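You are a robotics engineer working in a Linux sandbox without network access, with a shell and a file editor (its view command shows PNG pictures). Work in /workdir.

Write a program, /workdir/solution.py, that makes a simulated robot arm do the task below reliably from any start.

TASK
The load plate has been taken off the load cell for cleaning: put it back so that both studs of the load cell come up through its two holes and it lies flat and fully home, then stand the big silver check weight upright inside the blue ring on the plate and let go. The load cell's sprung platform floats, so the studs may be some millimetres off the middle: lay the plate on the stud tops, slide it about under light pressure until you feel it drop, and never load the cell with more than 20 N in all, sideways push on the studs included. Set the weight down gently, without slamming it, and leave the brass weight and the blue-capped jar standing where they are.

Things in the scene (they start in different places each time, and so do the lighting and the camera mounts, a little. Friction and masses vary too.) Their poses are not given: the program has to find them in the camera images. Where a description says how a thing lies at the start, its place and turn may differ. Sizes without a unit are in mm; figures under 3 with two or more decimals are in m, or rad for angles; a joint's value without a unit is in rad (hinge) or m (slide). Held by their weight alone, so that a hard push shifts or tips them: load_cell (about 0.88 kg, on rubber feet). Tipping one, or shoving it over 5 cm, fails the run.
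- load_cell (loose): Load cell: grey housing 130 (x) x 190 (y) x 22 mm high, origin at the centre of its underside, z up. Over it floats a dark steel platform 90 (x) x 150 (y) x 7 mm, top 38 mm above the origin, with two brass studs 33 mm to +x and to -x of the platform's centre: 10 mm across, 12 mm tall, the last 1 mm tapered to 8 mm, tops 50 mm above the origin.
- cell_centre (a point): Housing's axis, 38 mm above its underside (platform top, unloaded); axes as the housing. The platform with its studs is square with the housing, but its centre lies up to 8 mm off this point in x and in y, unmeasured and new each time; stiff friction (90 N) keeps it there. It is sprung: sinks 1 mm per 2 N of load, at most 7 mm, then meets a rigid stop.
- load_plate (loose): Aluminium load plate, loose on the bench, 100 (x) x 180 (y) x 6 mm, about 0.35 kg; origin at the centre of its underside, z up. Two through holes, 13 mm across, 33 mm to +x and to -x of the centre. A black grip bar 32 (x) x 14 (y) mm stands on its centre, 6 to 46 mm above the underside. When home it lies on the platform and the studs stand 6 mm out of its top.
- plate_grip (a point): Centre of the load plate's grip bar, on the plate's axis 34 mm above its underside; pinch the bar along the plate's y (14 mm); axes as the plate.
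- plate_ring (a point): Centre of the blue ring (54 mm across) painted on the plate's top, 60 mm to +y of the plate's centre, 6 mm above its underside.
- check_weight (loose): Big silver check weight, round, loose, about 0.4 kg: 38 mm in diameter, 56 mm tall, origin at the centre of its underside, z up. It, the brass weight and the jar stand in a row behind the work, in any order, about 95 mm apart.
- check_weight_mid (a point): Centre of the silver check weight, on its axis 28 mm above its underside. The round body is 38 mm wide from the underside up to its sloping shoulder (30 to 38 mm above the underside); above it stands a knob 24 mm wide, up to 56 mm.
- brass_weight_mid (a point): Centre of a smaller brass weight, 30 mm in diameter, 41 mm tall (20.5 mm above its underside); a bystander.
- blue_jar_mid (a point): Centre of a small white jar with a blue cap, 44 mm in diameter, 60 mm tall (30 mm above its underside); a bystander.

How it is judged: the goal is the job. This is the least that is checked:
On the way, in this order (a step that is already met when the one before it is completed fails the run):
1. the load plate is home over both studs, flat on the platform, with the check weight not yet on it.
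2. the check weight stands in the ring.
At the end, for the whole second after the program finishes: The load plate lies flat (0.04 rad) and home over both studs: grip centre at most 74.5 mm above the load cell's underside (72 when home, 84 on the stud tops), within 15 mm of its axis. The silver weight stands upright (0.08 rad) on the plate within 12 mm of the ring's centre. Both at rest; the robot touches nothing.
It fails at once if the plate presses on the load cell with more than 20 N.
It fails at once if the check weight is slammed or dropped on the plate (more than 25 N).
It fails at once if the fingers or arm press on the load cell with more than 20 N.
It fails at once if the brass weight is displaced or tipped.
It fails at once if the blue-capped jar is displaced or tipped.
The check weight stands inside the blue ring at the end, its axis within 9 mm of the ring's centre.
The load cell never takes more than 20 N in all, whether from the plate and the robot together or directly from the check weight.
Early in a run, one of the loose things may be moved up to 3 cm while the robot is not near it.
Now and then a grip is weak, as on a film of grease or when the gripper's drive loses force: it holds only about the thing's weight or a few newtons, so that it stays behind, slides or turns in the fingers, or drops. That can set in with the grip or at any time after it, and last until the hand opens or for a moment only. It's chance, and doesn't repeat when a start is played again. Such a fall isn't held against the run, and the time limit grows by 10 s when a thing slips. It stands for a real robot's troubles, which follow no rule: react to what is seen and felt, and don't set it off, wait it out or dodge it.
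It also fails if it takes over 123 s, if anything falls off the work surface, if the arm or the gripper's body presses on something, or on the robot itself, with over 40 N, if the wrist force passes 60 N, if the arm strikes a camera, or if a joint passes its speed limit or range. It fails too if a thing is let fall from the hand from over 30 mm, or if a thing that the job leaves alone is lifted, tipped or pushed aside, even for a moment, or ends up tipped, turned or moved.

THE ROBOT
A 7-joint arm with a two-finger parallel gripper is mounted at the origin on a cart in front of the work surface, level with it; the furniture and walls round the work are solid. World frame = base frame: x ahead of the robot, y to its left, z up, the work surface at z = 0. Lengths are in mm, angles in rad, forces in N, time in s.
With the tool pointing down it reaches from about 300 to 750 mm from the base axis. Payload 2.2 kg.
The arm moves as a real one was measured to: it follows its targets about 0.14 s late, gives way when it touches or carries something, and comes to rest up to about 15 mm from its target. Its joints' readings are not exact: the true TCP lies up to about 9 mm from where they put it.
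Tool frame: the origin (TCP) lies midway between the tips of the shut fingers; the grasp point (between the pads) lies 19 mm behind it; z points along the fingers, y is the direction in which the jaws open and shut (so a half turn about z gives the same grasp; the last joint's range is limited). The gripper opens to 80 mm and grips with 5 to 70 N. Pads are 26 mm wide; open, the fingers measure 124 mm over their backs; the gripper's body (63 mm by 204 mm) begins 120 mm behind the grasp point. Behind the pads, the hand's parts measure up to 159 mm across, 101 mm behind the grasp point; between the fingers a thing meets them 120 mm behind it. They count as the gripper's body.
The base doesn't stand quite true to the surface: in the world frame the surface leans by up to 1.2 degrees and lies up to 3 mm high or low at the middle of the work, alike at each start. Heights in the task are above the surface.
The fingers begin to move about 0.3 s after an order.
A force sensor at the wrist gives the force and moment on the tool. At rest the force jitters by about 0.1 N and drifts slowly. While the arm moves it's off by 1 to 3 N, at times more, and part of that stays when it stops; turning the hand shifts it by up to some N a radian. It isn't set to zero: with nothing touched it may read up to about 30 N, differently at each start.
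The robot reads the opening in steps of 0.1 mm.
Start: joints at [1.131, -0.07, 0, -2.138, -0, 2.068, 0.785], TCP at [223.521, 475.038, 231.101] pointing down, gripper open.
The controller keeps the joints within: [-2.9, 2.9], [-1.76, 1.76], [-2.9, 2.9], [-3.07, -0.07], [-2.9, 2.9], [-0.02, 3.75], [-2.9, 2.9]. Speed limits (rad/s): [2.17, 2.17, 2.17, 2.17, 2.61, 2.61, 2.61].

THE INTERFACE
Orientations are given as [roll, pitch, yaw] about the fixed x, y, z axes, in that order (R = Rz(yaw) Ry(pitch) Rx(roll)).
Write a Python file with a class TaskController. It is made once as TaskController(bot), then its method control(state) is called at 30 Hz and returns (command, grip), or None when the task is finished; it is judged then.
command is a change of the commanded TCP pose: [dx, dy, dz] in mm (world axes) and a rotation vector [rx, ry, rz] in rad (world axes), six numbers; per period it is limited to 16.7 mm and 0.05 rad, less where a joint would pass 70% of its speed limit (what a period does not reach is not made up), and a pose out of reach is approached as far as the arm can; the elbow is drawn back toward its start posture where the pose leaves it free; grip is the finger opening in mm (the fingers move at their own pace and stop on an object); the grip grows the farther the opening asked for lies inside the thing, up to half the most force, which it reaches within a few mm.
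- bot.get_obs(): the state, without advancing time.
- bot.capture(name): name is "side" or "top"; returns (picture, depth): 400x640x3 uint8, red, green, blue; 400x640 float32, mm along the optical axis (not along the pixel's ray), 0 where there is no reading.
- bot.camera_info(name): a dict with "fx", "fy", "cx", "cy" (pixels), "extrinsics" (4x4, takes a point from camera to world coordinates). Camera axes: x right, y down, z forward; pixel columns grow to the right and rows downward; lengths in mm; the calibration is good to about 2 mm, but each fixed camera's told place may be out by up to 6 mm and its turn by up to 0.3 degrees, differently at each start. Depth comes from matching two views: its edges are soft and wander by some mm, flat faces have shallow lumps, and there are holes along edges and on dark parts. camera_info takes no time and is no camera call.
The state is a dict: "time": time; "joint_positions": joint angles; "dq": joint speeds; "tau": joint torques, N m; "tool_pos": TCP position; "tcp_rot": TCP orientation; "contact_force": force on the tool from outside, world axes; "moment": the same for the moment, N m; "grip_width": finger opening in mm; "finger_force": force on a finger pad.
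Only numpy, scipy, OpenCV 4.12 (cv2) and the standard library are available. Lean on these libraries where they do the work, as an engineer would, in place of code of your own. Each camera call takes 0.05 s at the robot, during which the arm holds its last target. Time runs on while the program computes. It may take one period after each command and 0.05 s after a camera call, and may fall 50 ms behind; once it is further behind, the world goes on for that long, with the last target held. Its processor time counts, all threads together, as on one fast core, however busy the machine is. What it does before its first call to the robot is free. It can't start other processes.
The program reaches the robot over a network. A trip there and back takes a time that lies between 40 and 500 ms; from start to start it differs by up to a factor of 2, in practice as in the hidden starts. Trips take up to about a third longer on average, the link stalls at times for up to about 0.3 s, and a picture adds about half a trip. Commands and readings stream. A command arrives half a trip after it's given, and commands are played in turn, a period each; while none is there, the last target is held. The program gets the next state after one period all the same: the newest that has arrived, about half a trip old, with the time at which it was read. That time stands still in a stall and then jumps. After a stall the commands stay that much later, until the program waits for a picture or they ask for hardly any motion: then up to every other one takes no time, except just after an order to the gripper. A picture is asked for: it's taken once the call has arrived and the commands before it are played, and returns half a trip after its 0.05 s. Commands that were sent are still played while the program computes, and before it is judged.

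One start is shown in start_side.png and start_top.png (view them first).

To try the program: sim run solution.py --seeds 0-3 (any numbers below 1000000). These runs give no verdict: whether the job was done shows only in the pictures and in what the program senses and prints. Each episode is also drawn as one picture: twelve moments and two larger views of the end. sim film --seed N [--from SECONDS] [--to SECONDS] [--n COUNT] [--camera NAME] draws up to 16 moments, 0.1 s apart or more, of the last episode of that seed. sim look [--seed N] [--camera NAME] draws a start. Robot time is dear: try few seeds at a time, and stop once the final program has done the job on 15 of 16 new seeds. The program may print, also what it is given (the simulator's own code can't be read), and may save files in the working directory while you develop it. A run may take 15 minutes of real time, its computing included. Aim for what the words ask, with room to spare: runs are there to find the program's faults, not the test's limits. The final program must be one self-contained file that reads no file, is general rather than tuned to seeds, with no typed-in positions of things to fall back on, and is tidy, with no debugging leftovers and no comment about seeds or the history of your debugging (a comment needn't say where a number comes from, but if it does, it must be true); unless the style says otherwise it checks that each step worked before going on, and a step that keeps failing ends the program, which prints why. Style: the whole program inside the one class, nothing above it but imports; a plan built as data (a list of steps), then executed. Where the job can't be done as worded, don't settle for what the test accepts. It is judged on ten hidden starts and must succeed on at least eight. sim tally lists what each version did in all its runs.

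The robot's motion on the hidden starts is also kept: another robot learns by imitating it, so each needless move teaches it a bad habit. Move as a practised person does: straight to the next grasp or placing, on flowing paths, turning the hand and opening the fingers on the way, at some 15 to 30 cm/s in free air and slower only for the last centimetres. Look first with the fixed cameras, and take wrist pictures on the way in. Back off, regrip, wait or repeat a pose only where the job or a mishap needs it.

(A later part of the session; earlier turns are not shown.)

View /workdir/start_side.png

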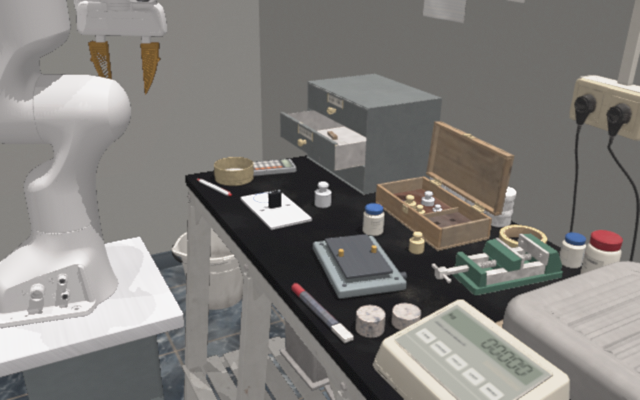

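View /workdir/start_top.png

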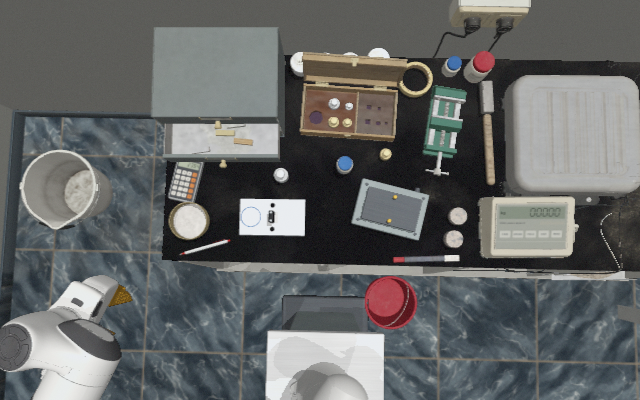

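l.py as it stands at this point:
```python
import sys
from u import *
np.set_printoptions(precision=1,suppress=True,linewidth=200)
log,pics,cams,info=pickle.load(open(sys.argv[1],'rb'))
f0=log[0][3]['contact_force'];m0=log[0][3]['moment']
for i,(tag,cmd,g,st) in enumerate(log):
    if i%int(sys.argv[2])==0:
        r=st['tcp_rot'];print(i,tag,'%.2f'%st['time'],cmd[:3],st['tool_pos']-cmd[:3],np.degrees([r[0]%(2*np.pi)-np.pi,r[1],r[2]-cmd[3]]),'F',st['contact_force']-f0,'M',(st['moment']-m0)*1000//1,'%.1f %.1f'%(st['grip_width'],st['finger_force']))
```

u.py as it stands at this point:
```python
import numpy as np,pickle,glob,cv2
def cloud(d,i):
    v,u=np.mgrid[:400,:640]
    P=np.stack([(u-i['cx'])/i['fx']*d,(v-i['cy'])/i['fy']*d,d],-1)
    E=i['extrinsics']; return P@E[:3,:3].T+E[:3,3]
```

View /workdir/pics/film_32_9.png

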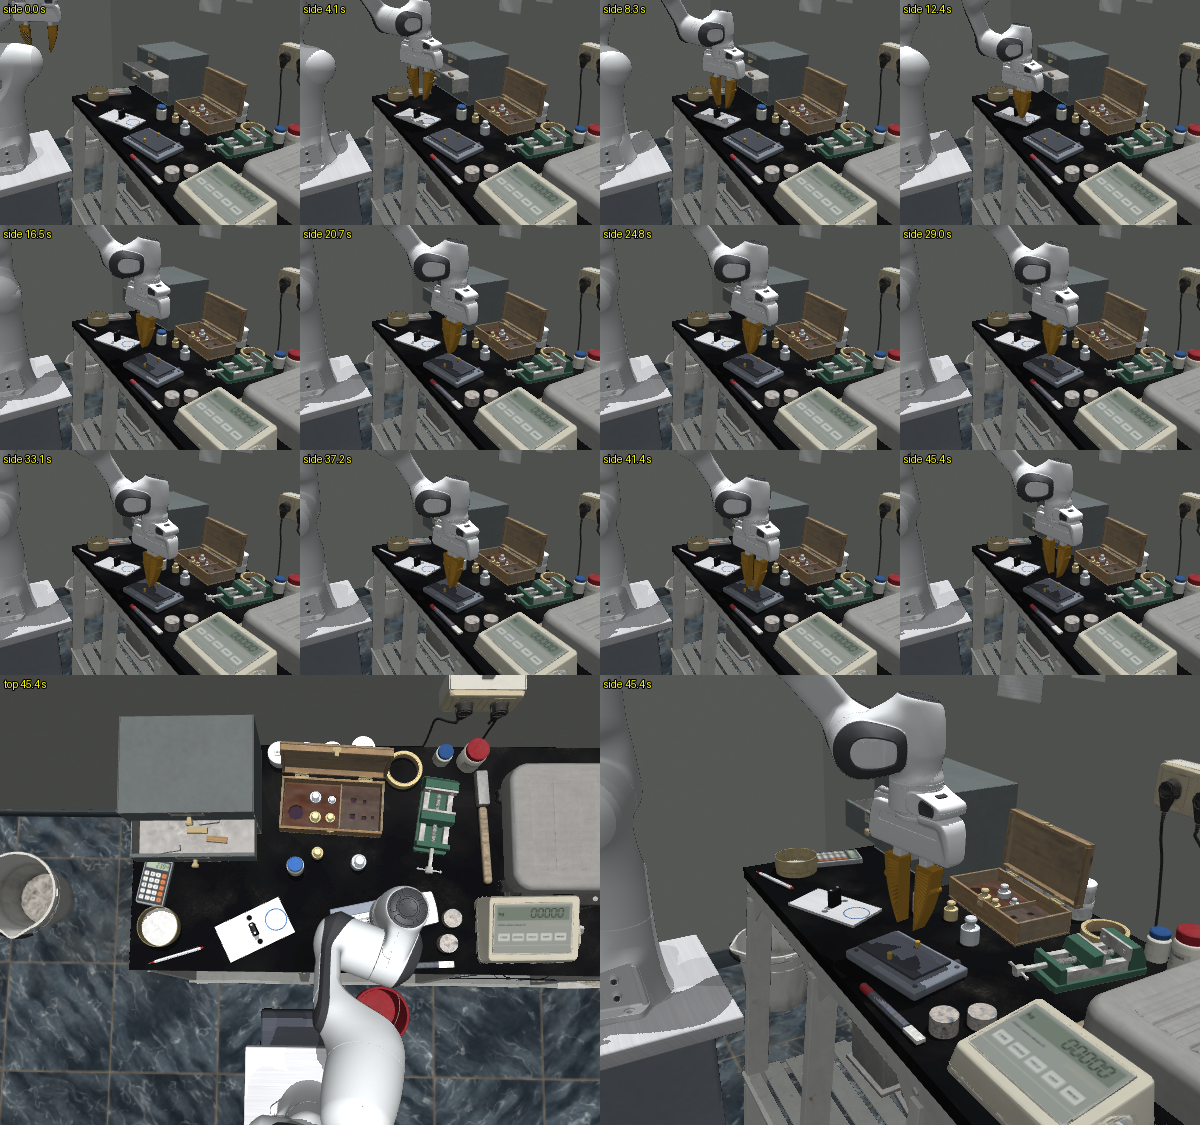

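```bash
cd /workdir; python3 l.py data/e393067.pkl 9 | sed -n '20,200p'; cat > p.py <<'E'
from u import *
T=[];S=[]
for f in ('e378101','e393067'):
  log,pics,cams,info=pickle.load(open('data/%s.pkl'%f,'rb'))
  for c,tag,im,d,st in pics:
    if c=='top':T.append(cv2.resize(im[120:280,200:470,::-1],None,fx=1.5,fy=1.5))
    elif f=='e393067' or len(S)<2:S.append(cv2.resize(im[130:310,220:440,::-1],None,fx=2.5,fy=2.5,interpolation=cv2.INTER_CUBIC))
cv2.imwrite('t1.png',np.vstack([np.hstack(T[:4]),np.hstack(T[4:])]))
S=S[1:2]+S[3:]+S[:1]
cv2.imwrite('t2.png',np.vstack([np.hstack(S[i:i+3]) for i in(0,3,6)]))
E
python3 p.py
```

View /workdir/t1.png

View /workdir/t2.png

```text
171 down 6.43 [449.  160.1  64.8] [-2.  -2.3 14.1] [-0.6 -0.1  1. ] F [1.6 1.5 0.2] M [  94.  233. -355.] 45.0 0.0
180 down 6.74 [449.  160.1  64.8] [-1.6 -2.4  0.7] [-0.8  0.1  1. ] F [ 1.8  1.9 -0.3] M [  99.  232. -348.] 45.0 0.0
189 down 7.95 [449.  160.1  63.9] [-1.6 -2.2  1. ] [-0.7  0.1  0.9] F [1.9 1.9 0.1] M [  95.  233. -342.] 45.0 0.0
198 down 8.25 [449.  160.1  48.6] [-1.5 -2.2 16.4] [-0.7  0.1  0.9] F [1.7 1.7 0.1] M [  95.  246. -339.] 45.0 0.0
207 down 8.55 [449.  160.1  27. ] [ 0.2 -1.6 33.2] [-0.6 -0.1  0.9] F [1.9 1.7 0.3] M [  99.  240. -332.] 45.0 0.0
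216 down 8.85 [449.  160.1  21.8] [ 0.1 -1.6 15.2] [-0.7 -0.1  0.8] F [ 1.3  2.1 -0.5] M [  91.  248. -344.] 45.0 0.0
225 down 9.14 [449.  160.1  21.8] [-0.8 -2.1  0.6] [-0.8  0.1  0.8] F [ 2.   1.8 -0.2] M [ 116.  239. -344.] 45.0 0.0
234 down 9.45 [449.  160.1  21.8] [-0.7 -2.   0.2] [-0.8  0.1  0.8] F [ 1.8  1.6 -0.4] M [ 123.  222. -330.] 45.0 0.0
243 down 9.72 [448.4 160.   21.8] [-0.2 -1.8  0.1] [-0.8  0.1  0.7] F [ 1.9  1.7 -0.4] M [ 119.  227. -339.] 45.0 0.0
252 down 10.03 [444.1 159.4  21.9] [ 4.1 -1.1  0. ] [-0.7  0.1  0.4] F [ 1.7  1.7 -0.3] M [ 116.  224. -351.] 45.0 0.0
261 down 10.32 [444.  159.4  21.9] [ 3.6 -0.3 -0.1] [-0.7  0.2  0.4] F [ 1.9  1.9 -0.2] M [ 111.  220. -332.] 45.0 0.0
270 down 10.65 [444.  159.4  21.9] [ 2.1 -0.  -1. ] [-0.7  0.3  0.5] F [ 1.8  1.9 -0.2] M [ 106.  232. -339.] 45.0 0.0
279 grip 10.95 [444.  159.4  21.9] [ 2.1 -0.1 -1. ] [-0.7  0.3  0.5] F [ 1.9  1.9 -0.1] M [ 100.  238. -343.] 45.0 0.0
288 grip 11.22 [444.  159.4  21.9] [ 2.1  0.  -1. ] [-0.7  0.3  0.5] F [ 1.7  1.8 -0.1] M [ 101.  228. -339.] 45.0 0.0
297 grip 11.54 [444.  159.4  21.9] [ 2.1  0.1 -1. ] [-0.7  0.3  0.5] F [ 1.8  1.9 -0. ] M [  97.  226. -342.] 43.3 0.0
306 grip 11.85 [444.  159.4  21.9] [ 2.2 -1.1 -1.2] [-0.7  0.3  0.3] F [1.4 0.5 1.3] M [-248.  331. -333.] 14.3 0.6
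315 grip 12.15 [444.  159.4  21.9] [ 2.3 -1.1 -1.2] [-0.7  0.3  0.3] F [1.3 0.8 2. ] M [ -88.  380. -298.] 12.2 35.0
324 lift 12.43 [444.  159.4  21.9] [ 2.3 -1.1 -1.2] [-0.6  0.3  0.3] F [1.3 0.7 2.2] M [ -96.  383. -303.] 12.2 35.0
333 lift 13.12 [444.  159.4  34. ] [  2.3  -1.1 -13.4] [-0.6  0.3  0.3] F [1.3 0.7 2.5] M [-104.  395. -299.] 12.2 35.0
342 lift 13.44 [444.  159.4  71.5] [  2.3  -1.1 -50.9] [-0.6  0.3  0.3] F [1.5 0.8 1.6] M [-107.  340. -290.] 12.2 35.0
351 lift 13.74 [444.  159.4 105. ] [  0.5  -0.4 -78.8] [-0.7  0.6  0.4] F [ 1.8  1.8 -5.3] M [ 136.  217. -327.] 12.0 35.0
360 lift 14.03 [444.  159.4 111.9] [  0.    0.4 -47.8] [-0.6  0.7  0.4] F [ 1.3  1.6 -4.8] M [ 119.  162. -344.] 12.0 35.0
369 lift 14.34 [444.  159.4 111.9] [ -0.5   0.6 -15.2] [-0.3  0.4  0.4] F [ 2.1  2.2 -3. ] M [  81.  221. -344.] 12.0 35.0
378 lift 14.64 [444.  159.4 111.9] [ -1.1   0.4 -12.7] [-0.3  0.4  0.4] F [ 1.9  1.8 -4.1] M [  92.  213. -336.] 12.0 35.0
387 carry 14.94 [444.1 158.7 111.9] [ -1.3   1.  -12.7] [-0.3  0.4  0.4] F [ 1.7  1.9 -4.2] M [ 100.  190. -347.] 12.0 35.0
396 carry 15.24 [446.7 140.8 111.9] [ -3.9  18.9 -12.7] [-0.3  0.4  0.6] F [ 1.7  2.  -4.2] M [ 114.  195. -341.] 12.0 35.0
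405 carry 15.53 [454.   91.5 111.9] [ -9.5  62.7 -12.8] [-0.4  0.5  0.4] F [ 1.8  2.4 -4.2] M [ 203.  235. -331.] 12.0 35.0
414 carry 15.82 [464.3  21.5 111.9] [-11.1 101.2 -13.1] [-0.4  0.6  0.5] F [ 2.5  2.3 -4.4] M [ 247.  176. -344.] 12.0 35.0
423 carry 16.14 [474.2 -45.8 111.9] [ -8.9  97.4 -13.9] [-0.2  0.8  0.2] F [ 3.3  1.9 -3.4] M [ 103.  142. -344.] 12.0 35.0
432 carry 16.43 [480.5 -88.3 111.9] [-12.3  71.2 -13.7] [ 0.   0.8 -0.1] F [ 2.4  1.8 -3.7] M [  -4.  218. -349.] 12.0 35.0
441 carry 16.73 [ 482.2 -100.2  111.9] [-10.7  29.8  -7.7] [ 0.2  0.1 -0.4] F [ 2.   1.4 -3.2] M [ -37.  234. -362.] 12.0 35.0
450 carry 17.04 [ 482.3 -100.3  111.9] [-7.4  5.6 -6.6] [-0.  -0.  -0.6] F [ 2.   1.7 -4.2] M [  -7.  223. -384.] 12.0 35.0
459 carry 17.33 [ 482.3 -100.3  111.9] [-6.5  3.4 -8. ] [-0.1  0.1 -0.5] F [ 2.   1.8 -4. ] M [  87.  215. -350.] 12.0 35.0
468 carry 17.63 [ 482.3 -100.3  111.9] [-6.3  4.1 -8. ] [-0.1  0.1 -0.5] F [ 2.   1.7 -4.2] M [ 100.  222. -360.] 12.0 35.0
477 carry 17.92 [ 487.2 -103.5  117.2] [-11.3   7.1 -13.3] [-0.1  0.1 -0.8] F [ 2.1  1.6 -4.3] M [  91.  219. -352.] 12.0 35.0
486 carry 18.24 [ 488.6 -104.3  118.6] [-11.3   6.9 -12.5] [-0.1  0.1 -0.8] F [ 1.9  1.7 -4.4] M [ 105.  254. -363.] 12.0 35.0
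495 carry 18.54 [ 488.6 -104.3  118.6] [-6.4  3.6 -7.1] [-0.2  0.  -0.6] F [ 2.1  1.3 -4.1] M [  84.  194. -339.] 12.0 35.0
504 carry 18.84 [ 488.6 -104.3  118.6] [-6.5  3.8 -7.9] [-0.2  0.1 -0.5] F [ 1.8  1.6 -4.3] M [ 102.  227. -351.] 12.0 35.0
513 low 19.93 [ 488.6 -106.1  116.2] [-6.5  5.6 -5.5] [-0.2  0.1 -0.5] F [ 1.7  1.6 -4. ] M [  82.  222. -357.] 12.0 35.0
522 low 20.25 [ 488.6 -115.6  102.9] [-6.8 14.7  7.4] [-0.2  0.2 -0.5] F [ 1.8  1.9 -3.6] M [ 108.  202. -350.] 12.0 35.0
531 low 20.55 [ 488.6 -123.6   91.6] [-9.7 16.1 11.2] [-0.3  0.7 -0.5] F [ 1.7  1.5 -3.2] M [ 108.  218. -349.] 12.0 35.0
540 low 20.84 [ 488.6 -124.3   90.6] [-10.2   5.7  -2.4] [-0.5  0.8 -0.4] F [ 2.1  1.4 -4.5] M [  48.  188. -346.] 12.0 35.0
549 low 21.15 [ 488.6 -124.3   90.6] [-10.1   2.9  -7.8] [-0.5  1.  -0.4] F [ 1.9  1.9 -4. ] M [  84.  204. -353.] 12.0 35.0
558 low 21.44 [ 488.6 -124.3   90.6] [-9.1  3.5 -7.2] [-0.5  0.9 -0.4] F [ 2.1  1.8 -4.3] M [  85.  169. -350.] 12.0 35.0
567 low 21.74 [ 489.8 -124.1   90.3] [-10.3   3.2  -6.9] [-0.5  0.9 -0.3] F [ 2.1  1.6 -4.1] M [  88.  183. -351.] 12.0 35.0
576 low 22.04 [ 491.3 -123.8   89.8] [-11.7   3.1  -6.4] [-0.4  0.9 -0.3] F [ 1.9  1.6 -4. ] M [  88.  181. -343.] 12.0 35.0
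585 low 22.35 [ 491.3 -123.8   89.8] [-9.9  3.6 -6.1] [-0.4  0.8 -0.2] F [ 2.   1.8 -3.7] M [  82.  178. -354.] 12.0 35.0
594 low 22.63 [ 491.3 -123.8   89.8] [-9.5  3.6 -6.5] [-0.4  0.8 -0.2] F [ 2.   1.6 -4. ] M [  81.  200. -345.] 12.0 35.0
603 free 23.38 [ 492.1 -123.8   89.8] [-10.3   3.7  -6.5] [-0.4  0.8 -0.2] F [ 2.   1.8 -3.9] M [  89.  182. -350.] 12.0 35.0
612 free 23.68 [ 493.9 -123.8   89.8] [-11.9   3.7  -6.5] [-0.4  0.8 -0.2] F [ 2.1  1.8 -4. ] M [  91.  197. -352.] 12.0 35.0
621 free 23.97 [ 495.7 -123.8   89.8] [-12.    3.7  -6.3] [-0.4  0.7 -0.1] F [ 1.8  2.  -3.9] M [  84.  198. -354.] 12.0 35.0
630 free 24.27 [ 497.3 -123.6   89.8] [-11.5   3.4  -6.5] [-0.4  0.7 -0.1] F [ 2.2  1.6 -3.7] M [  84.  203. -345.] 12.0 35.0
639 free 24.57 [ 497.3 -121.8   89.8] [-9.4  1.5 -6.6] [-0.3  0.6 -0. ] F [ 2.1  1.9 -4. ] M [  84.  195. -358.] 12.0 35.0
648 free 24.88 [ 497.3 -120.    89.8] [-8.6  0.8 -6.8] [-0.3  0.6  0.1] F [ 2.1  1.8 -3.8] M [  80.  201. -343.] 12.0 35.0
657 free 25.17 [ 497.3 -118.2   89.8] [-8.2  0.6 -6.8] [-0.3  0.6  0.3] F [ 1.8  2.  -4.1] M [  95.  196. -349.] 12.0 35.0
666 free 25.48 [ 495.9 -117.8   89.8] [-6.5  1.8 -6.8] [-0.3  0.6  0.5] F [ 1.9  1.6 -4. ] M [  78.  207. -355.] 12.0 35.0
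675 free 25.76 [ 494.1 -117.8   89.8] [-4.4  2.7 -6.8] [-0.3  0.6  0.6] F [ 1.9  1.7 -4.1] M [  94.  192. -345.] 12.0 35.0
684 free 26.07 [ 492.3 -117.8   89.8] [-2.8  2.1 -6.8] [-0.3  0.6  0.5] F [ 2.1  2.  -3.9] M [  84.  206. -343.] 12.0 35.0
693 free 26.27 [ 491.3 -118.6   89.8] [-1.8  2.7 -6.8] [-0.3  0.6  0.5] F [ 2.   1.7 -4. ] M [  86.  201. -337.] 12.0 35.0
702 free 26.68 [ 491.3 -120.4   89.8] [-1.9  4.1 -6.8] [-0.3  0.6  0.4] F [ 2.3  1.8 -4. ] M [  88.  202. -338.] 12.0 35.0
711 free 26.97 [ 491.3 -122.2   89.8] [-2.1  4.9 -6.8] [-0.3  0.6  0.3] F [ 1.8  1.7 -4.1] M [  87.  200. -344.] 12.0 35.0
720 free 27.27 [ 491.3 -123.8   89.8] [-2.5  4.9 -6.8] [-0.3  0.6  0.1] F [ 2.   2.  -3.8] M [  78.  207. -346.] 12.0 35.0
729 free 27.57 [ 491.3 -123.8   89.8] [-2.9  3.5 -6.8] [-0.3  0.6 -0. ] F [ 2.2  1.7 -3.9] M [  70.  206. -350.] 12.0 35.0
738 free 27.87 [ 491.3 -123.8   89.8] [-3.2  2.4 -6.8] [-0.3  0.6 -0.2] F [ 2.2  1.6 -3.8] M [  77.  214. -347.] 12.0 35.0
747 touch 28.17 [ 491.3 -123.8   88.4] [-3.1  2.5 -5.4] [-0.3  0.6 -0.2] F [ 2.3  1.8 -3.7] M [  71.  204. -347.] 12.0 35.0
756 touch 28.47 [ 491.3 -123.8   86.6] [-3.1  2.5 -3.6] [-0.3  0.6 -0.2] F [ 2.2  1.7 -3.8] M [  76.  210. -342.] 12.0 35.0
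765 touch 28.77 [ 491.3 -123.8   84.8] [-3.5  2.6 -2.6] [-0.3  0.7 -0.2] F [ 2.   1.7 -3.9] M [  74.  193. -349.] 12.0 35.0
774 touch 29.07 [ 491.3 -123.8   83. ] [-4.4  2.8 -2.6] [-0.2  0.9 -0.2] F [ 2.1  1.7 -4.3] M [  84.  184. -355.] 12.0 35.0
783 touch 29.38 [ 491.3 -123.8   81.2] [-4.5  2.8 -2.4] [-0.2  1.  -0.2] F [ 1.9  1.7 -4. ] M [  88.  193. -349.] 12.0 35.0
792 touch 29.68 [ 491.3 -123.8   79.4] [-4.3  2.8 -2.4] [-0.2  1.  -0.2] F [ 1.9  1.7 -4. ] M [  77.  180. -357.] 12.0 35.0
801 touch 29.98 [ 491.3 -123.8   77.6] [-4.1  2.7 -2.3] [-0.2  1.  -0.2] F [ 1.7  1.8 -3.8] M [  72.  189. -356.] 12.0 35.0
810 touch 30.25 [ 491.3 -123.8   75.8] [-3.9  2.7 -2.1] [-0.2  1.  -0.2] F [ 2.3  1.6 -4.2] M [  69.  186. -335.] 12.0 35.0
819 touch 30.55 [ 491.3 -123.8   74. ] [-3.7  2.6 -2.1] [-0.3  1.  -0.2] F [ 2.2  1.9 -4. ] M [  70.  190. -356.] 12.0 35.0
828 touch 30.88 [ 491.3 -123.8   72.2] [-3.2  2.5 -1.4] [-0.3  0.9 -0.2] F [ 1.8  1.8 -2.8] M [  59.  228. -349.] 12.0 35.0
837 touch 31.17 [ 491.3 -123.8   70.4] [-2.8  2.4 -0.1] [-0.3  0.9 -0.2] F [ 1.7  2.1 -2.2] M [  65.  257. -362.] 12.0 35.0
846 touch 31.48 [ 491.3 -123.8   68.6] [-2.4  2.3  1.2] [-0.3  0.8 -0.2] F [ 1.5  2.  -1.6] M [  69.  286. -371.] 12.0 35.0
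855 touch 31.77 [ 491.3 -123.8   66.8] [-2.2  2.3  2.4] [-0.3  0.7 -0.2] F [ 1.3  2.2 -0.7] M [  77.  360. -370.] 12.0 35.0
864 touch 32.07 [ 491.3 -123.8   65. ] [-2.1  2.3  3.8] [-0.3  0.7 -0.2] F [ 1.4  2.1 -0.1] M [  82.  437. -372.] 11.9 35.0
873 touch 32.38 [ 491.3 -123.8   64.8] [-1.9  2.2  3.5] [-0.3  0.6 -0.2] F [1.  2.  0.6] M [ 107.  498. -367.] 11.9 35.0
882 touch 32.67 [ 491.3 -123.8   64.8] [-1.8  2.2  3.4] [-0.3  0.6 -0.2] F [0.8 2.1 1.1] M [ 101.  521. -364.] 11.9 35.0
891 touch 32.97 [ 491.3 -123.8   64.8] [-1.8  2.2  3.3] [-0.3  0.6 -0.2] F [0.7 2.  1.1] M [ 100.  529. -382.] 11.9 35.0
900 slide 33.68 [ 491.3 -124.4   64.8] [-1.8  2.8  3.3] [-0.3  0.6 -0.2] F [0.7 2.1 1. ] M [  99.  529. -367.] 11.9 35.0
909 slide 33.98 [ 491.3 -125.4   64.8] [-1.8  3.9  3.4] [-0.3  0.6 -0.2] F [0.8 2.3 1.2] M [ 196.  506. -371.] 11.9 35.0
918 slide 34.28 [ 491.3 -126.5   64.8] [-1.6  4.7  3.4] [-0.3  0.5 -0.2] F [1.2 2.4 1.3] M [ 264.  413. -364.] 11.9 35.0
927 slide 34.58 [ 491.3 -127.6   64.8] [-1.3  5.2  3.4] [-0.3  0.5 -0.2] F [1.6 2.3 0.9] M [ 323.  352. -355.] 11.9 35.0
936 slide 34.88 [ 491.3 -128.7   64.8] [-1.1  5.6  3.4] [-0.3  0.4 -0.3] F [1.8 2.6 1. ] M [ 341.  295. -364.] 11.9 35.0
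945 slide 35.17 [ 491.3 -129.8   64.8] [-1.1  5.8  3.4] [-0.3  0.4 -0.4] F [1.8 2.7 1.1] M [ 348.  258. -367.] 11.9 35.0
954 slide 35.48 [ 491.3 -130.8   64.8] [-1.1  6.   3.4] [-0.3  0.3 -0.5] F [1.9 2.7 1.2] M [ 347.  235. -370.] 11.9 35.0
963 slide 35.78 [ 491.3 -131.9   64.8] [-1.2  6.1  3.4] [-0.3  0.3 -0.5] F [2.3 2.8 1. ] M [ 351.  233. -365.] 11.9 35.0
972 slide 36.07 [ 491.3 -133.    64.8] [-1.4  6.3  3.4] [-0.3  0.3 -0.5] F [2.2 2.8 1.1] M [ 365.  231. -355.] 11.9 35.0
981 slide 36.37 [ 491.3 -134.1   64.8] [-1.5  6.4  3.4] [-0.3  0.3 -0.5] F [2.2 2.8 1.3] M [ 360.  228. -364.] 11.9 35.0
990 slide 36.68 [ 491.3 -135.2   64.8] [-1.7  6.4  3.4] [-0.3  0.3 -0.4] F [2.1 2.6 1.4] M [ 370.  219. -360.] 11.9 35.0
999 slide 36.98 [ 491.3 -136.2   64.8] [-2.   6.5  3.4] [-0.3  0.3 -0.4] F [2.2 2.8 1.3] M [ 363.  223. -369.] 11.9 35.0
1008 slide 37.28 [ 491.3 -137.3   64.8] [-2.2  6.6  3.4] [-0.3  0.3 -0.4] F [2.  2.8 1.5] M [ 371.  217. -363.] 11.9 35.0
1017 slide 37.58 [ 491.3 -138.4   64.8] [-2.4  6.8  3.4] [-0.3  0.3 -0.4] F [2.1 2.8 1.2] M [ 380.  202. -355.] 11.9 35.0
1026 slide 37.86 [ 491.3 -139.5   64.8] [-2.6  6.9  3.4] [-0.3  0.3 -0.4] F [2.1 3.  1.2] M [ 386.  209. -367.] 11.9 35.0
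1035 slide 38.17 [ 491.3 -140.6   64.8] [-2.8  7.   3.3] [-0.3  0.2 -0.4] F [2.1 2.9 1. ] M [ 403.  194. -374.] 11.9 35.0
1044 slide 38.47 [ 491.3 -141.6   64.8] [-3.1  7.1  3.3] [-0.3  0.2 -0.4] F [2.  3.  1.1] M [ 400.  200. -367.] 11.9 35.0
1053 slide 38.77 [ 491.3 -141.8   64.8] [-3.3  6.2  3.3] [-0.3  0.2 -0.4] F [2.2 2.7 0.8] M [ 411.  206. -355.] 11.9 35.0
1062 slide 39.08 [ 491.3 -141.8   64.8] [-3.5  5.6  3.3] [-0.3  0.2 -0.4] F [2.2 2.8 1.1] M [ 413.  206. -365.] 12.0 35.0
1071 slide 39.38 [ 491.3 -141.8   64.8] [-3.5  5.6  3.3] [-0.3  0.2 -0.4] F [2.2 2.8 1.1] M [ 413.  193. -361.] 12.0 35.0
1080 open 40.08 [ 491.3 -141.8   64.8] [-3.5  5.5  3.3] [-0.3  0.2 -0.4] F [2.3 2.9 1. ] M [ 426.  188. -359.] 12.0 35.0
1089 open 40.39 [ 491.3 -141.8   64.8] [-3.5  5.5  3.3] [-0.3  0.2 -0.4] F [2.3 2.8 1.1] M [ 437.  191. -362.] 12.0 35.0
1098 open 40.69 [ 491.3 -141.8   64.8] [-4.2  4.2  2.2] [-0.3  0.3 -0.5] F [1.9 1.8 0.5] M [  78.  243. -362.] 28.5 0.0
1107 open 40.98 [ 491.3 -141.8   64.8] [-4.6  3.5  1. ] [-0.3  0.4 -0.5] F [ 1.7  1.9 -0.1] M [  88.  235. -351.] 40.0 0.0
1116 open 41.29 [ 491.3 -141.8   67. ] [-4.6  3.5 -1.1] [-0.3  0.4 -0.5] F [1.8 1.8 0.1] M [  87.  222. -347.] 40.0 0.0
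1125 open 41.59 [ 491.3 -141.8   91.1] [ -4.6   3.5 -25.2] [-0.3  0.4 -0.5] F [1.8 1.7 0. ] M [  80.  233. -366.] 40.0 0.0
1134 open 41.89 [ 491.3 -141.8  119.6] [ -0.3   2.3 -48.7] [-0.3  0.1 -0.5] F [ 2.   1.6 -1.1] M [ 105.  242. -364.] 40.0 0.0
1143 open 42.19 [ 491.3 -141.8  124.8] [  3.3   1.4 -24.4] [-0.2  0.2 -0.6] F [ 2.2  1.9 -0.1] M [  91.  221. -362.] 40.0 0.0
1152 open 42.47 [ 491.3 -141.8  124.8] [ 3.   1.7 -6.4] [-0.2 -0.1 -0.6] F [2.  1.9 0.3] M [  83.  249. -350.] 40.0 0.0
```

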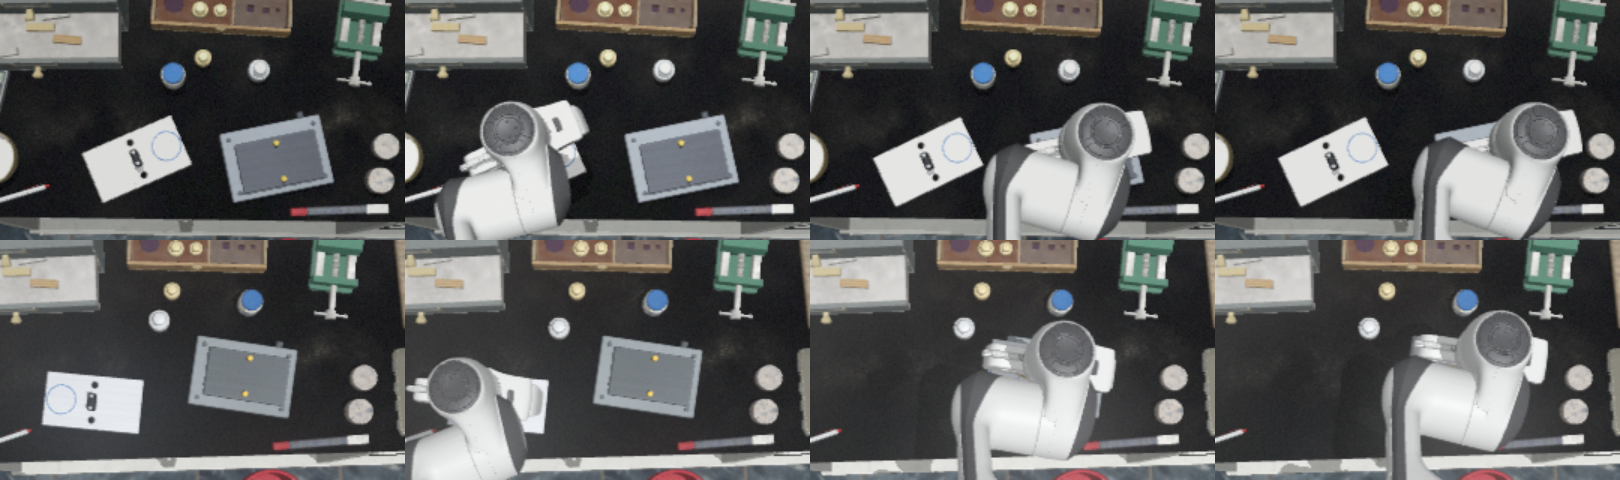

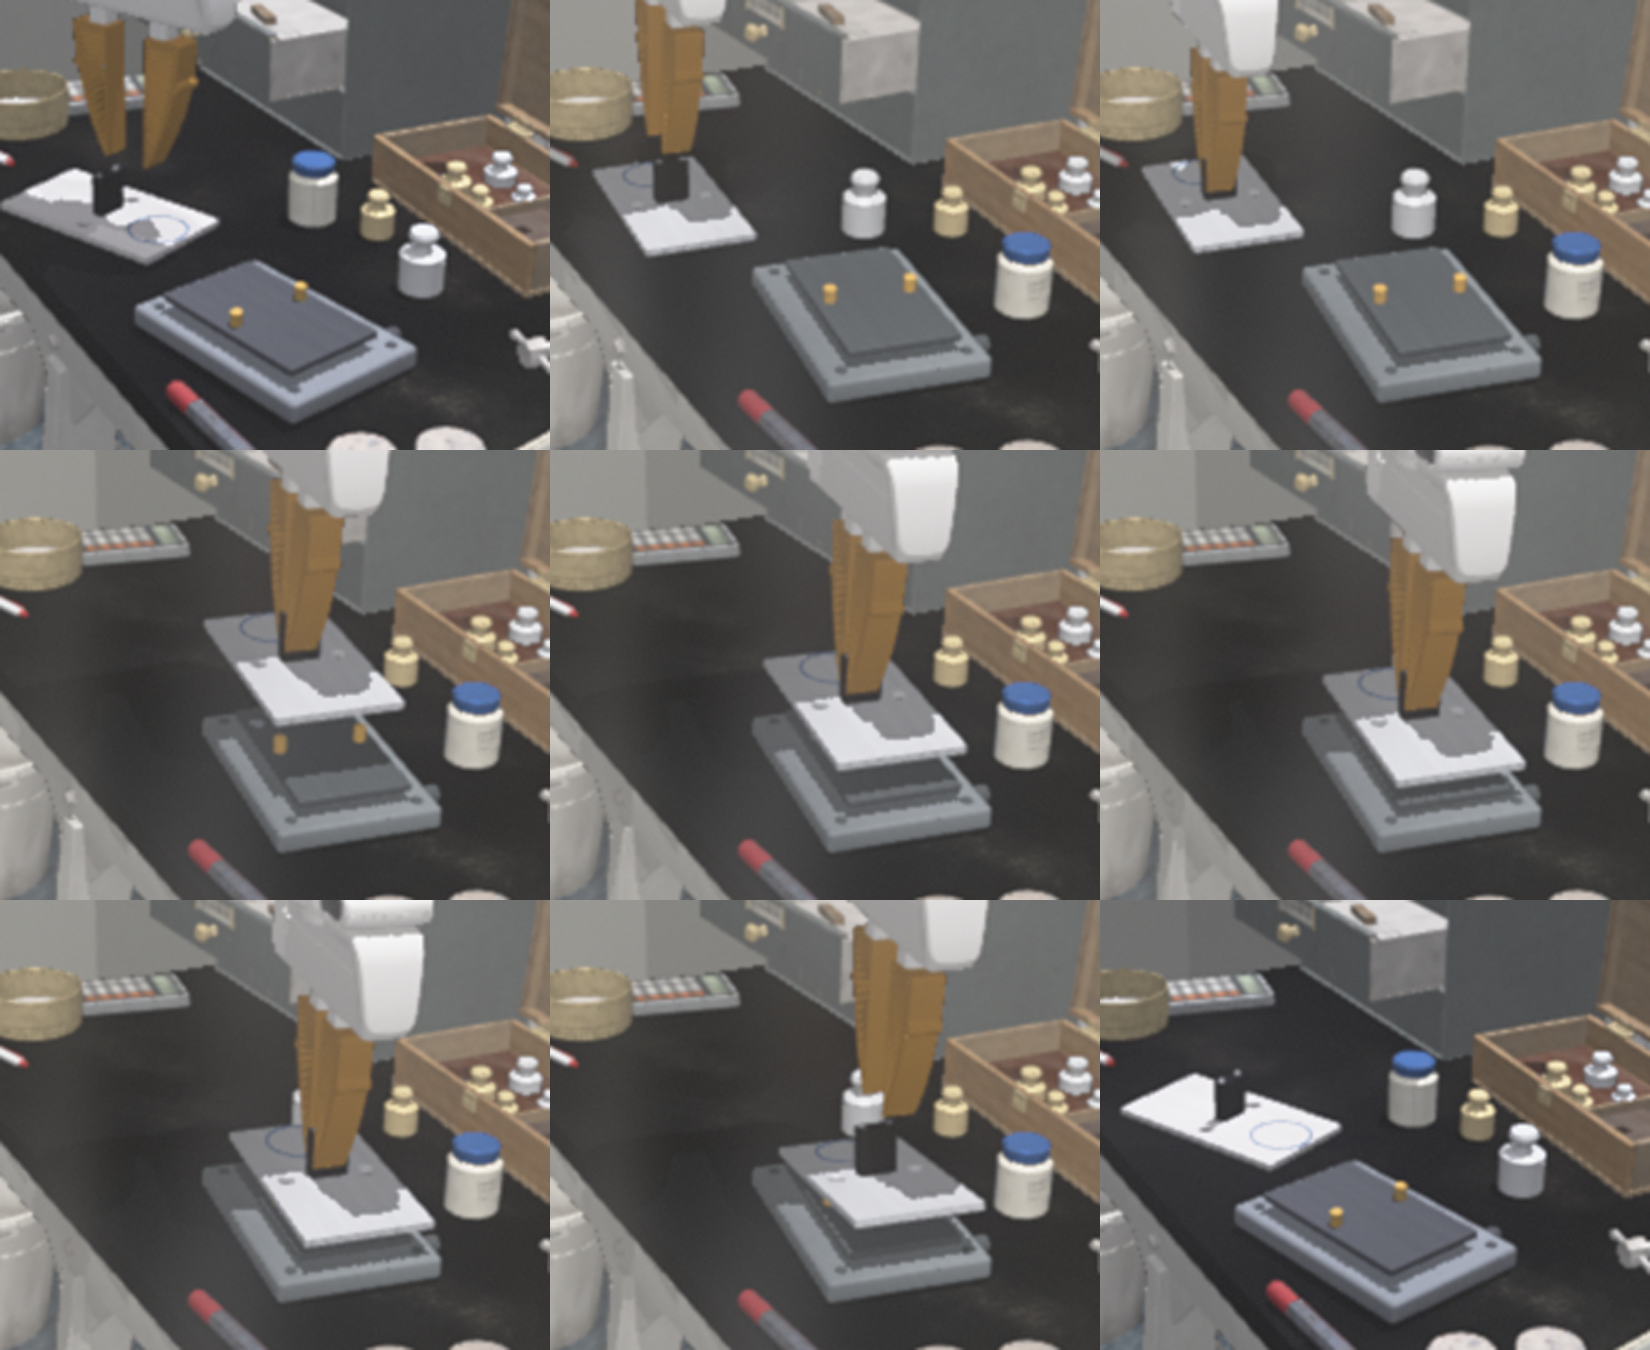

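```bash
cd /workdir; cat > kin.py <<'E'
from u import *
from scipy.spatial.transform import Rotation as Ro
np.set_printoptions(precision=1,suppress=True,linewidth=200)
DH=[(0,333,0),(0,0,-1),(0,316,1),(82.5,0,1),(-82.5,384,-1),(0,0,1),(88,0,1)]
def fk(q,L=0):
    T=np.eye(4);Z=[];O=[]
    for (a,d,al),t in zip(DH,q):
        A=np.eye(4);A[:3,:3]=Ro.from_euler('XZ',[al*np.pi/2,t]).as_matrix();A[:3,3]=[a,-np.sin(al*np.pi/2)*d,np.cos(al*np.pi/2)*d]
        T=T@A;Z.append(T[:3,2]);O.append(T[:3,3])
    p=T[:3,3]+T[:3,2]*L;R=T[:3,:3]@Ro.from_euler('z',-np.pi/4).as_matrix()
    Z=np.array(Z);J=np.vstack([np.cross(Z,p-np.array(O)).T,Z.T])
    return p,R,J
if __name__=='__main__':
  log,pics,cams,info=pickle.load(open('data/e393067.pkl','rb'))
  st=log[0][3];q0=st['joint_positions'];p,R,J=fk(q0);L=p[2]-st['tool_pos'][2];print(p,L,Ro.from_matrix(R).as_euler('xyz'))
  qc=q0.copy();Q=[]
  for tag,cmd,g,st in log:
    Rc=Ro.from_euler('xyz',[np.pi,0,cmd[3]])
    for k in range(2):
        p,R,J=fk(qc,L);e=np.r_[cmd[:3]-p,(Rc*Ro.from_matrix(R).inv()).as_rotvec()];Jp=np.linalg.pinv(J)
        qc=qc+Jp@e+(np.eye(7)-Jp@J)@(q0-qc)*.05
    Q.append(qc)
  for i in range(60,len(log),12):
    st=log[i][3];print(i,log[i][0],(Q[i-9]-st['joint_positions'])*1000,(Q[i-6]-Q[i-12])*5000,np.linalg.norm(fk(st['joint_positions'],L)[0]-st['tool_pos']).round(2))
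E
python3 kin.py
```

```text
[224.  475.1 543.2] 312.2999853189169 [-3.1  0.   1.1]
60 app [-40.   19.8 -70.9 -27.7 -24.   60.5  96. ] [-218.7  206.2 -237.1   16.4   34.2  190.5  197.9] 0.0
72 app [ 36.8  45.6 -90.3  13.9  -2.7  33.9  58.7] [ -40.2  101.8 -110.3   38.8   43.7   59.4   53.3] 0.0
84 app [ 104.3   15.4 -105.7   18.6    3.4    2.6   25.2] [ 14.8   0.3 -15.6   0.2  -0.7   0.3   0.9] 0.0
96 app [ 136.7   13.7 -137.3   16.6    3.2    2.1   18.7] [ 4.4 -0.1 -4.4  0.  -0.3 -0.   0.2] 0.0
108 app [ 168.4   13.7 -168.9   16.7    3.1    2.1   18.6] [ 2.3 11.4 -1.2 12.5  6.5 -1.9  9. ] 0.0
120 app [ 197.3   29.1 -196.6   32.9   12.2   -1.1   26.4] [11.1 19.4 -9.4 21.7 11.  -3.6 15.7] 0.0
132 app [ 220.8   14.7 -221.3   18.3    8.8   -1.1   15.9] [ 3.2 -0.  -3.2  0.  -0.1 -0.   0.1] 0.0
144 down [ 241.5   13.8 -241.9   17.8    8.1   -1.2   15.9] [ 0.9  0.1 -0.9 -0.   0.   0.2 -0. ] 0.0
156 down [ 260.2   29.7 -260.4   13.1   16.8   18.7    9. ] [ 14.1 114.8 -10.8 -30.7  68.8 137.  -49.9] 0.0
168 down [ 283.9   50.6 -282.1    1.2   48.1   46.8  -17.2] [ 30.9  97.5 -24.1 -16.3  70.8 104.7 -50.8] 0.0
180 down [ 306.8    7.8 -305.1   -0.5   52.4   10.6  -23.4] [ 14.2   0.4 -14.1   0.    1.7  -0.   -1.2] 0.0
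192 down [ 328.1    6.8 -326.1   -0.5   52.7    9.3  -23.7] [ 4.2  0.3 -4.2 -0.   0.6  0.2 -0.5] 0.0
204 down [ 334.3   26.  -330.3   -3.4   70.6   26.3  -36.4] [  8.4 160.8   7.4 -16.8 129.3 161.1 -92.5] 0.0
216 down [ 348.2   37.7 -335.7   -1.9  134.4   27.2  -85.1] [ 20.9 135.6  -0.4  -0.  133.5 118.3 -95.4] 0.0
228 down [ 365.4   15.4 -350.5   -1.6  151.1    6.4  -98. ] [ 18.8   1.5 -17.9   0.2   7.2  -0.5  -5.1] 0.0
240 down [ 375.2   15.7 -360.    -1.6  152.7    5.7  -99.1] [ 5.7  0.5 -5.4  0.1  2.2 -0.2 -1.5] 0.0
252 down [ 381.5   14.3 -365.8   -3.6  152.2    6.4  -99.5] [  8.  -26.5  -3.8 -36.5 -17.4  13.1   0.4] 0.0
264 down [ 386.8    3.6 -372.   -16.4  144.8   11.   -98.9] [-1.7 -1.3  1.8 -1.6 -1.5  0.6  0.6] 0.0
276 down [ 389.7    3.5 -375.   -14.9  144.6   10.   -98.8] [-0.6 -0.   0.6 -0.  -0.2  0.   0.2] 0.0
288 grip [ 392.4    3.5 -377.7  -14.9  144.5   10.   -98.8] [-0.2 -0.   0.2 -0.  -0.1  0.   0. ] 0.0
300 grip [ 395.     3.5 -380.1  -14.9  144.5   10.   -98.8] [-0.1 -0.   0.1 -0.  -0.   0.   0. ] 0.0
312 grip [ 398.8    3.5 -381.3  -14.3  144.5    9.5  -98.8] [-0. -0.  0. -0. -0.  0.  0.] 0.0
324 lift [ 400.4    3.5 -382.8  -14.3  144.5    9.5  -98.8] [-0. -0.  0. -0. -0.  0.  0.] 0.0
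336 lift [ 402.8    0.6 -385.4  -14.4  141.7    6.9  -96.8] [ 10.4 -67.7 -21.   -0.9 -64.9 -59.1  46.4] 0.0
348 lift [ 404.3  -91.1 -400.5  -10.    55.4  -78.2  -35. ] [ -44.7 -352.7   10.3   40.8 -292.2 -354.5  209.4] 0.0
360 lift [ 370.9 -102.5 -374.6    4.4  -23.5  -86.9   22. ] [ -83.6 -146.3   82.8   47.8  -77.8 -184.6   57.3] 0.0
372 lift [ 350.7  -34.1 -354.     2.6  -29.5  -24.7   26.5] [-27.6   0.7  27.6  -0.    2.7   0.1  -2. ] 0.0
384 carry [ 345.8  -33.1 -349.     2.6  -28.9  -22.7   26.1] [-7.9  0.2  7.9 -0.   0.8  0.  -0.6] 0.0
396 carry [ 344.1  -33.5 -348.7    2.2  -29.   -22.6   24.8] [-20.5 -10.2 -15.8 -10.9  -7.    1.7 -27.9] 0.0
408 carry [ 331.1  -49.5 -377.7  -14.5  -41.2  -18.4  -17.2] [-165.4  -62.  -156.3  -61.6  -53.6    8.3 -253.4] 0.0
420 carry [ 328.6  -62.9 -393.3  -22.5  -60.8  -15.9  -23.8] [-246.1   23.1 -275.7   38.   -15.3   -6.4 -468.9] 0.0
432 carry [ 355.3  -24.6 -414.4   20.5  -40.4  -22.4  -37. ] [-164.3  142.7 -225.5  150.3  106.9  -23.8 -439.3] 0.0
444 carry [ 407.3   17.  -429.2   41.6   -1.   -24.7  -30.7] [ -45.9   60.1  -56.7   59.6   53.8  -11.7 -132.9] 0.0
456 carry [ 436.5    3.1 -440.4   27.9    4.3  -23.5  -17.4] [ 0.9  0.  -0.9  0.   0.  -0.  -0. ] 0.0
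468 carry [ 461.4    2.3 -468.    27.3    4.3  -23.2  -17.4] [ 0.3  0.  -0.3  0.   0.  -0.  -0. ] 0.0
480 carry [ 485.9    3.3 -492.8   30.6    5.1  -25.7  -19.6] [ -6.1  17.4  -5.8  62.6  15.7 -49.  -40.7] 0.0
492 carry [ 507.4    8.6 -514.1   32.8   11.6  -25.2  -25.4] [-1.   0.8  0.5  2.8  0.7 -2.2 -1.8] 0.0
504 carry [ 526.     5.1 -532.4   27.9   11.6  -22.6  -23.7] [-0.2 -0.   0.2 -0.  -0.   0.   0. ] 0.0
516 low [ 546.3    4.9 -552.7   27.9   11.7  -22.6  -23.7] [-2.2  7.5 -1.7 -0.8  6.8  6.7 -8.7] 0.0
528 low [ 550.9   27.1 -564.3   25.5   39.8    2.6  -50.6] [ -50.6  145.2  -15.7   -7.6  139.2  118.1 -168.7] 0.0
540 low [ 557.1   32.1 -564.4   24.7   89.1    0.8  -80.6] [-33.2  51.   12.6   0.9  51.2  37.6 -59.4] 0.0
552 low [ 567.5   20.5 -571.8   21.6   91.7   -6.7  -78.6] [-4.4 -0.3  4.4 -0.  -0.8  0.   0.6] 0.0
564 low [ 577.    20.4 -581.6   20.9   91.5   -6.7  -78.4] [-1.2 -0.1  1.2 -0.  -0.2  0.   0.2] 0.0
576 low [ 585.7   24.8 -589.4   24.4   95.5   -7.   -79.4] [-3.1 33.3 11.2 28.1 30.2 -2.6 -7.3] 0.0
588 low [ 591.5   26.6 -595.7   24.1  100.4   -7.5  -80.5] [-2.  -0.2  2.  -0.  -0.4  0.   0.3] 0.0
600 free [ 597.9   25.6 -601.9   23.4  100.3   -7.5  -80.4] [-0.6 -0.   0.5 -0.  -0.1  0.   0.1] 0.0
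612 free [ 604.    27.9 -607.8   25.7  102.4   -8.3  -81.5] [-3.3 18.5  5.8 20.3 16.1 -6.1 -8.5] 0.0
624 free [ 606.3   30.4 -610.1   27.4  108.7  -10.8  -84.8] [-5.2 18.3  7.6 20.4 15.4 -6.2 -8. ] 0.0
636 free [ 607.8   31.2 -611.7   27.9  114.8  -13.3  -88. ] [-4.3 14.2  8.  16.2 11.5 -5.  -3.8] 0.0
648 free [ 611.6   27.4 -614.1   23.9  114.   -13.1  -83.4] [ 7.2 -5.   4.3 -5.  -5.1  1.6 15. ] 0.0
660 free [ 615.3   25.4 -617.4   21.9  112.   -12.5  -77.5] [ 8.4 -4.8  3.1 -4.9 -4.7  1.6 14.7] 0.0
672 free [ 618.2   21.7 -621.2   17.9  108.7  -11.2  -72.5] [  4.  -18.3  -6.2 -20.5 -15.5   6.3   8.2] 0.0
684 free [ 622.5   14.4 -625.3    9.7  102.5   -8.8  -69.2] [  5.1 -18.3  -7.4 -20.4 -15.6   6.1   8.2] 0.0
696 free [ 626.6    7.  -629.5    1.5   96.3   -6.3  -65.9] [  3.6 -14.5  -7.5 -16.1 -12.3   4.8   4.5] 0.0
708 free [ 626.9    7.5 -632.4    1.8   97.    -6.4  -70.4] [ -7.    5.   -4.6   5.    5.1  -1.5 -15.2] 0.0
720 free [ 628.1    9.5 -633.9    3.8   99.    -7.1  -76.4] [ -8.2   5.   -3.4   5.1   5.   -1.6 -15. ] 0.0
732 free [ 629.8   10.8 -634.7    5.2  100.3   -7.5  -80.4] [-0.6 -0.   0.6 -0.  -0.1  0.   0.1] 0.0
744 touch [ 631.7   10.8 -635.5    5.2  100.3   -7.5  -80.4] [-0.2 -0.   0.2 -0.  -0.   0.   0. ] 0.0
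756 touch [ 632.1   14.3 -635.8    4.5  103.8   -4.1  -82.9] [ -3.7  14.8   4.8  -3.1  15.2  14.3 -10.8] 0.0
768 touch [ 631.6   17.5 -634.8    3.3  109.9    1.6  -87.2] [ -4.8  14.8   5.9  -2.9  15.2  14.3 -10.7] 0.0
780 touch [ 630.5   18.8 -633.3    2.1  115.9    6.1  -91.5] [ -5.2  14.8   6.4  -2.8  15.2  14.2 -10.8] 0.0
792 touch [ 629.3   19.1 -631.5    1.1  122.     6.2  -95.9] [ -5.5  14.9   6.8  -2.7  15.3  14.1 -10.9] 0.0
804 touch [ 627.7   19.6 -629.5    0.   128.2    6.5 -100.2] [ -5.8  14.9   7.1  -2.5  15.4  14.  -10.9] 0.0
816 touch [ 626.    20.  -627.2   -1.   134.4    6.5 -104.6] [ -6.   14.9   7.4  -2.4  15.5  14.  -11. ] 0.0
828 touch [ 624.1   22.1 -624.7   -1.9  140.6    7.2 -109. ] [ -6.2  15.    7.7  -2.2  15.6  13.9 -11. ] 0.0
840 touch [ 622.    26.2 -622.    -2.7  146.9    9.2 -113.4] [ -6.5  15.    8.   -2.1  15.7  13.8 -11. ] 0.0
852 touch [ 619.7   30.7 -619.1   -2.8  153.1   10.8 -117.8] [ -6.7  15.    8.3  -2.   15.7  13.8 -11.1] 0.0
864 touch [ 617.3   35.6 -616.1   -2.6  159.4   13.2 -122.3] [ -6.9  15.    8.6  -1.8  15.8  13.7 -11.1] 0.0
876 touch [ 615.    39.5 -613.3   -2.3  164.6   14.5 -125.9] [-3.2  2.3  3.4 -0.3  2.   2.3 -1.4] 0.0
888 touch [ 614.7   39.4 -613.    -2.3  164.4   14.2 -125.8] [-0.7 -0.1  0.7 -0.  -0.2  0.   0.2] 0.0
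900 slide [ 615.    39.3 -613.2   -2.3  164.4   14.2 -125.8] [-0.2 -0.   0.2 -0.  -0.1  0.   0. ] 0.0
912 slide [ 613.7   40.1 -613.7   -1.4  165.2   13.9 -128.1] [-5.7  2.9 -1.2  3.1  2.8 -1.2 -8.9] 0.0
924 slide [ 612.4   41.  -614.2   -0.2  166.2   11.3 -131.7] [-5.9  2.9 -1.   3.2  2.8 -1.2 -8.8] 0.0
936 slide [ 611.6   41.9 -614.6    1.1  167.4    9.2 -135.2] [-6.   2.9 -0.9  3.2  2.8 -1.2 -8.8] 0.0
948 slide [ 611.3   42.9 -614.9    2.4  168.5    7.5 -138.7] [-6.1  2.9 -0.8  3.2  2.8 -1.2 -8.8] 0.0
960 slide [ 611.4   43.9 -615.2    3.7  169.6    6.2 -140.3] [-6.1  2.9 -0.8  3.3  2.8 -1.2 -8.8] 0.0
972 slide [ 611.4   45.  -615.6    5.   170.7    5.3 -141.2] [-6.1  2.9 -0.8  3.3  2.8 -1.2 -8.8] 0.0
984 slide [ 611.6   46.1 -615.9    6.3  171.8    4.4 -141.9] [-6.2  3.  -0.7  3.4  2.8 -1.2 -8.8] 0.0
996 slide [ 611.7   47.2 -616.1    7.7  172.9    3.6 -142.8] [-6.2  3.  -0.7  3.4  2.8 -1.3 -8.8] 0.0
1008 slide [ 611.9   48.3 -616.4    9.1  174.1    2.9 -143.5] [-6.2  3.  -0.7  3.4  2.8 -1.3 -8.8] 0.0
1020 slide [ 612.1   49.5 -616.7   10.4  175.2    2.1 -144.4] [-6.3  3.  -0.6  3.5  2.8 -1.3 -8.8] 0.0
1032 slide [ 612.2   50.6 -616.9   11.8  176.3    1.4 -145.2] [-6.3  3.1 -0.6  3.5  2.8 -1.3 -8.8] 0.0
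1044 slide [ 612.2   51.8 -617.1   13.2  177.5    0.7 -146.1] [-6.3  3.1 -0.6  3.5  2.9 -1.3 -8.8] 0.0
1056 slide [ 612.8   52.7 -617.3   14.4  178.4   -0.  -146.3] [-1.7  0.4  0.5  0.6  0.3 -0.2 -1.3] 0.0
1068 slide [ 613.2   52.7 -617.1   14.4  178.4   -0.  -145.7] [-0.2 -0.   0.2 -0.  -0.1  0.   0.1] 0.0
1080 open [ 613.2   52.7 -617.1   14.4  178.3   -0.1 -145.7] [-0.1 -0.   0.1 -0.  -0.   0.   0. ] 0.0
1092 open [ 613.2   52.7 -617.    14.4  178.3   -0.1 -145.7] [-0. -0.  0. -0. -0.  0.  0.] 0.0
1104 open [ 617.7   47.9 -617.    14.4  178.3   -2.3 -142.8] [-0. -0.  0. -0. -0.  0.  0.] 0.0
1116 open [ 617.7   47.8 -617.    14.4  178.3   -2.5 -142.8] [-0. -0.  0. -0. -0.  0.  0.] 0.0
1128 open [ 623.7   29.4 -625.    16.2  158.8  -18.8 -129.1] [  54.4 -168.4  -71.2   24.5 -177.7 -153.9  125.1] 0.0
1140 open [ 652.4  -37.3 -659.7    3.6   62.   -51.7  -60.5] [  58.7 -198.4  -63.    61.6 -189.6 -213.   135.5] 0.0
1152 open [ 666.    -7.1 -673.5    0.4   36.1  -19.   -41.9] [ 16.5   0.3 -16.5   0.1   0.9  -0.3  -0.6] 0.0
```

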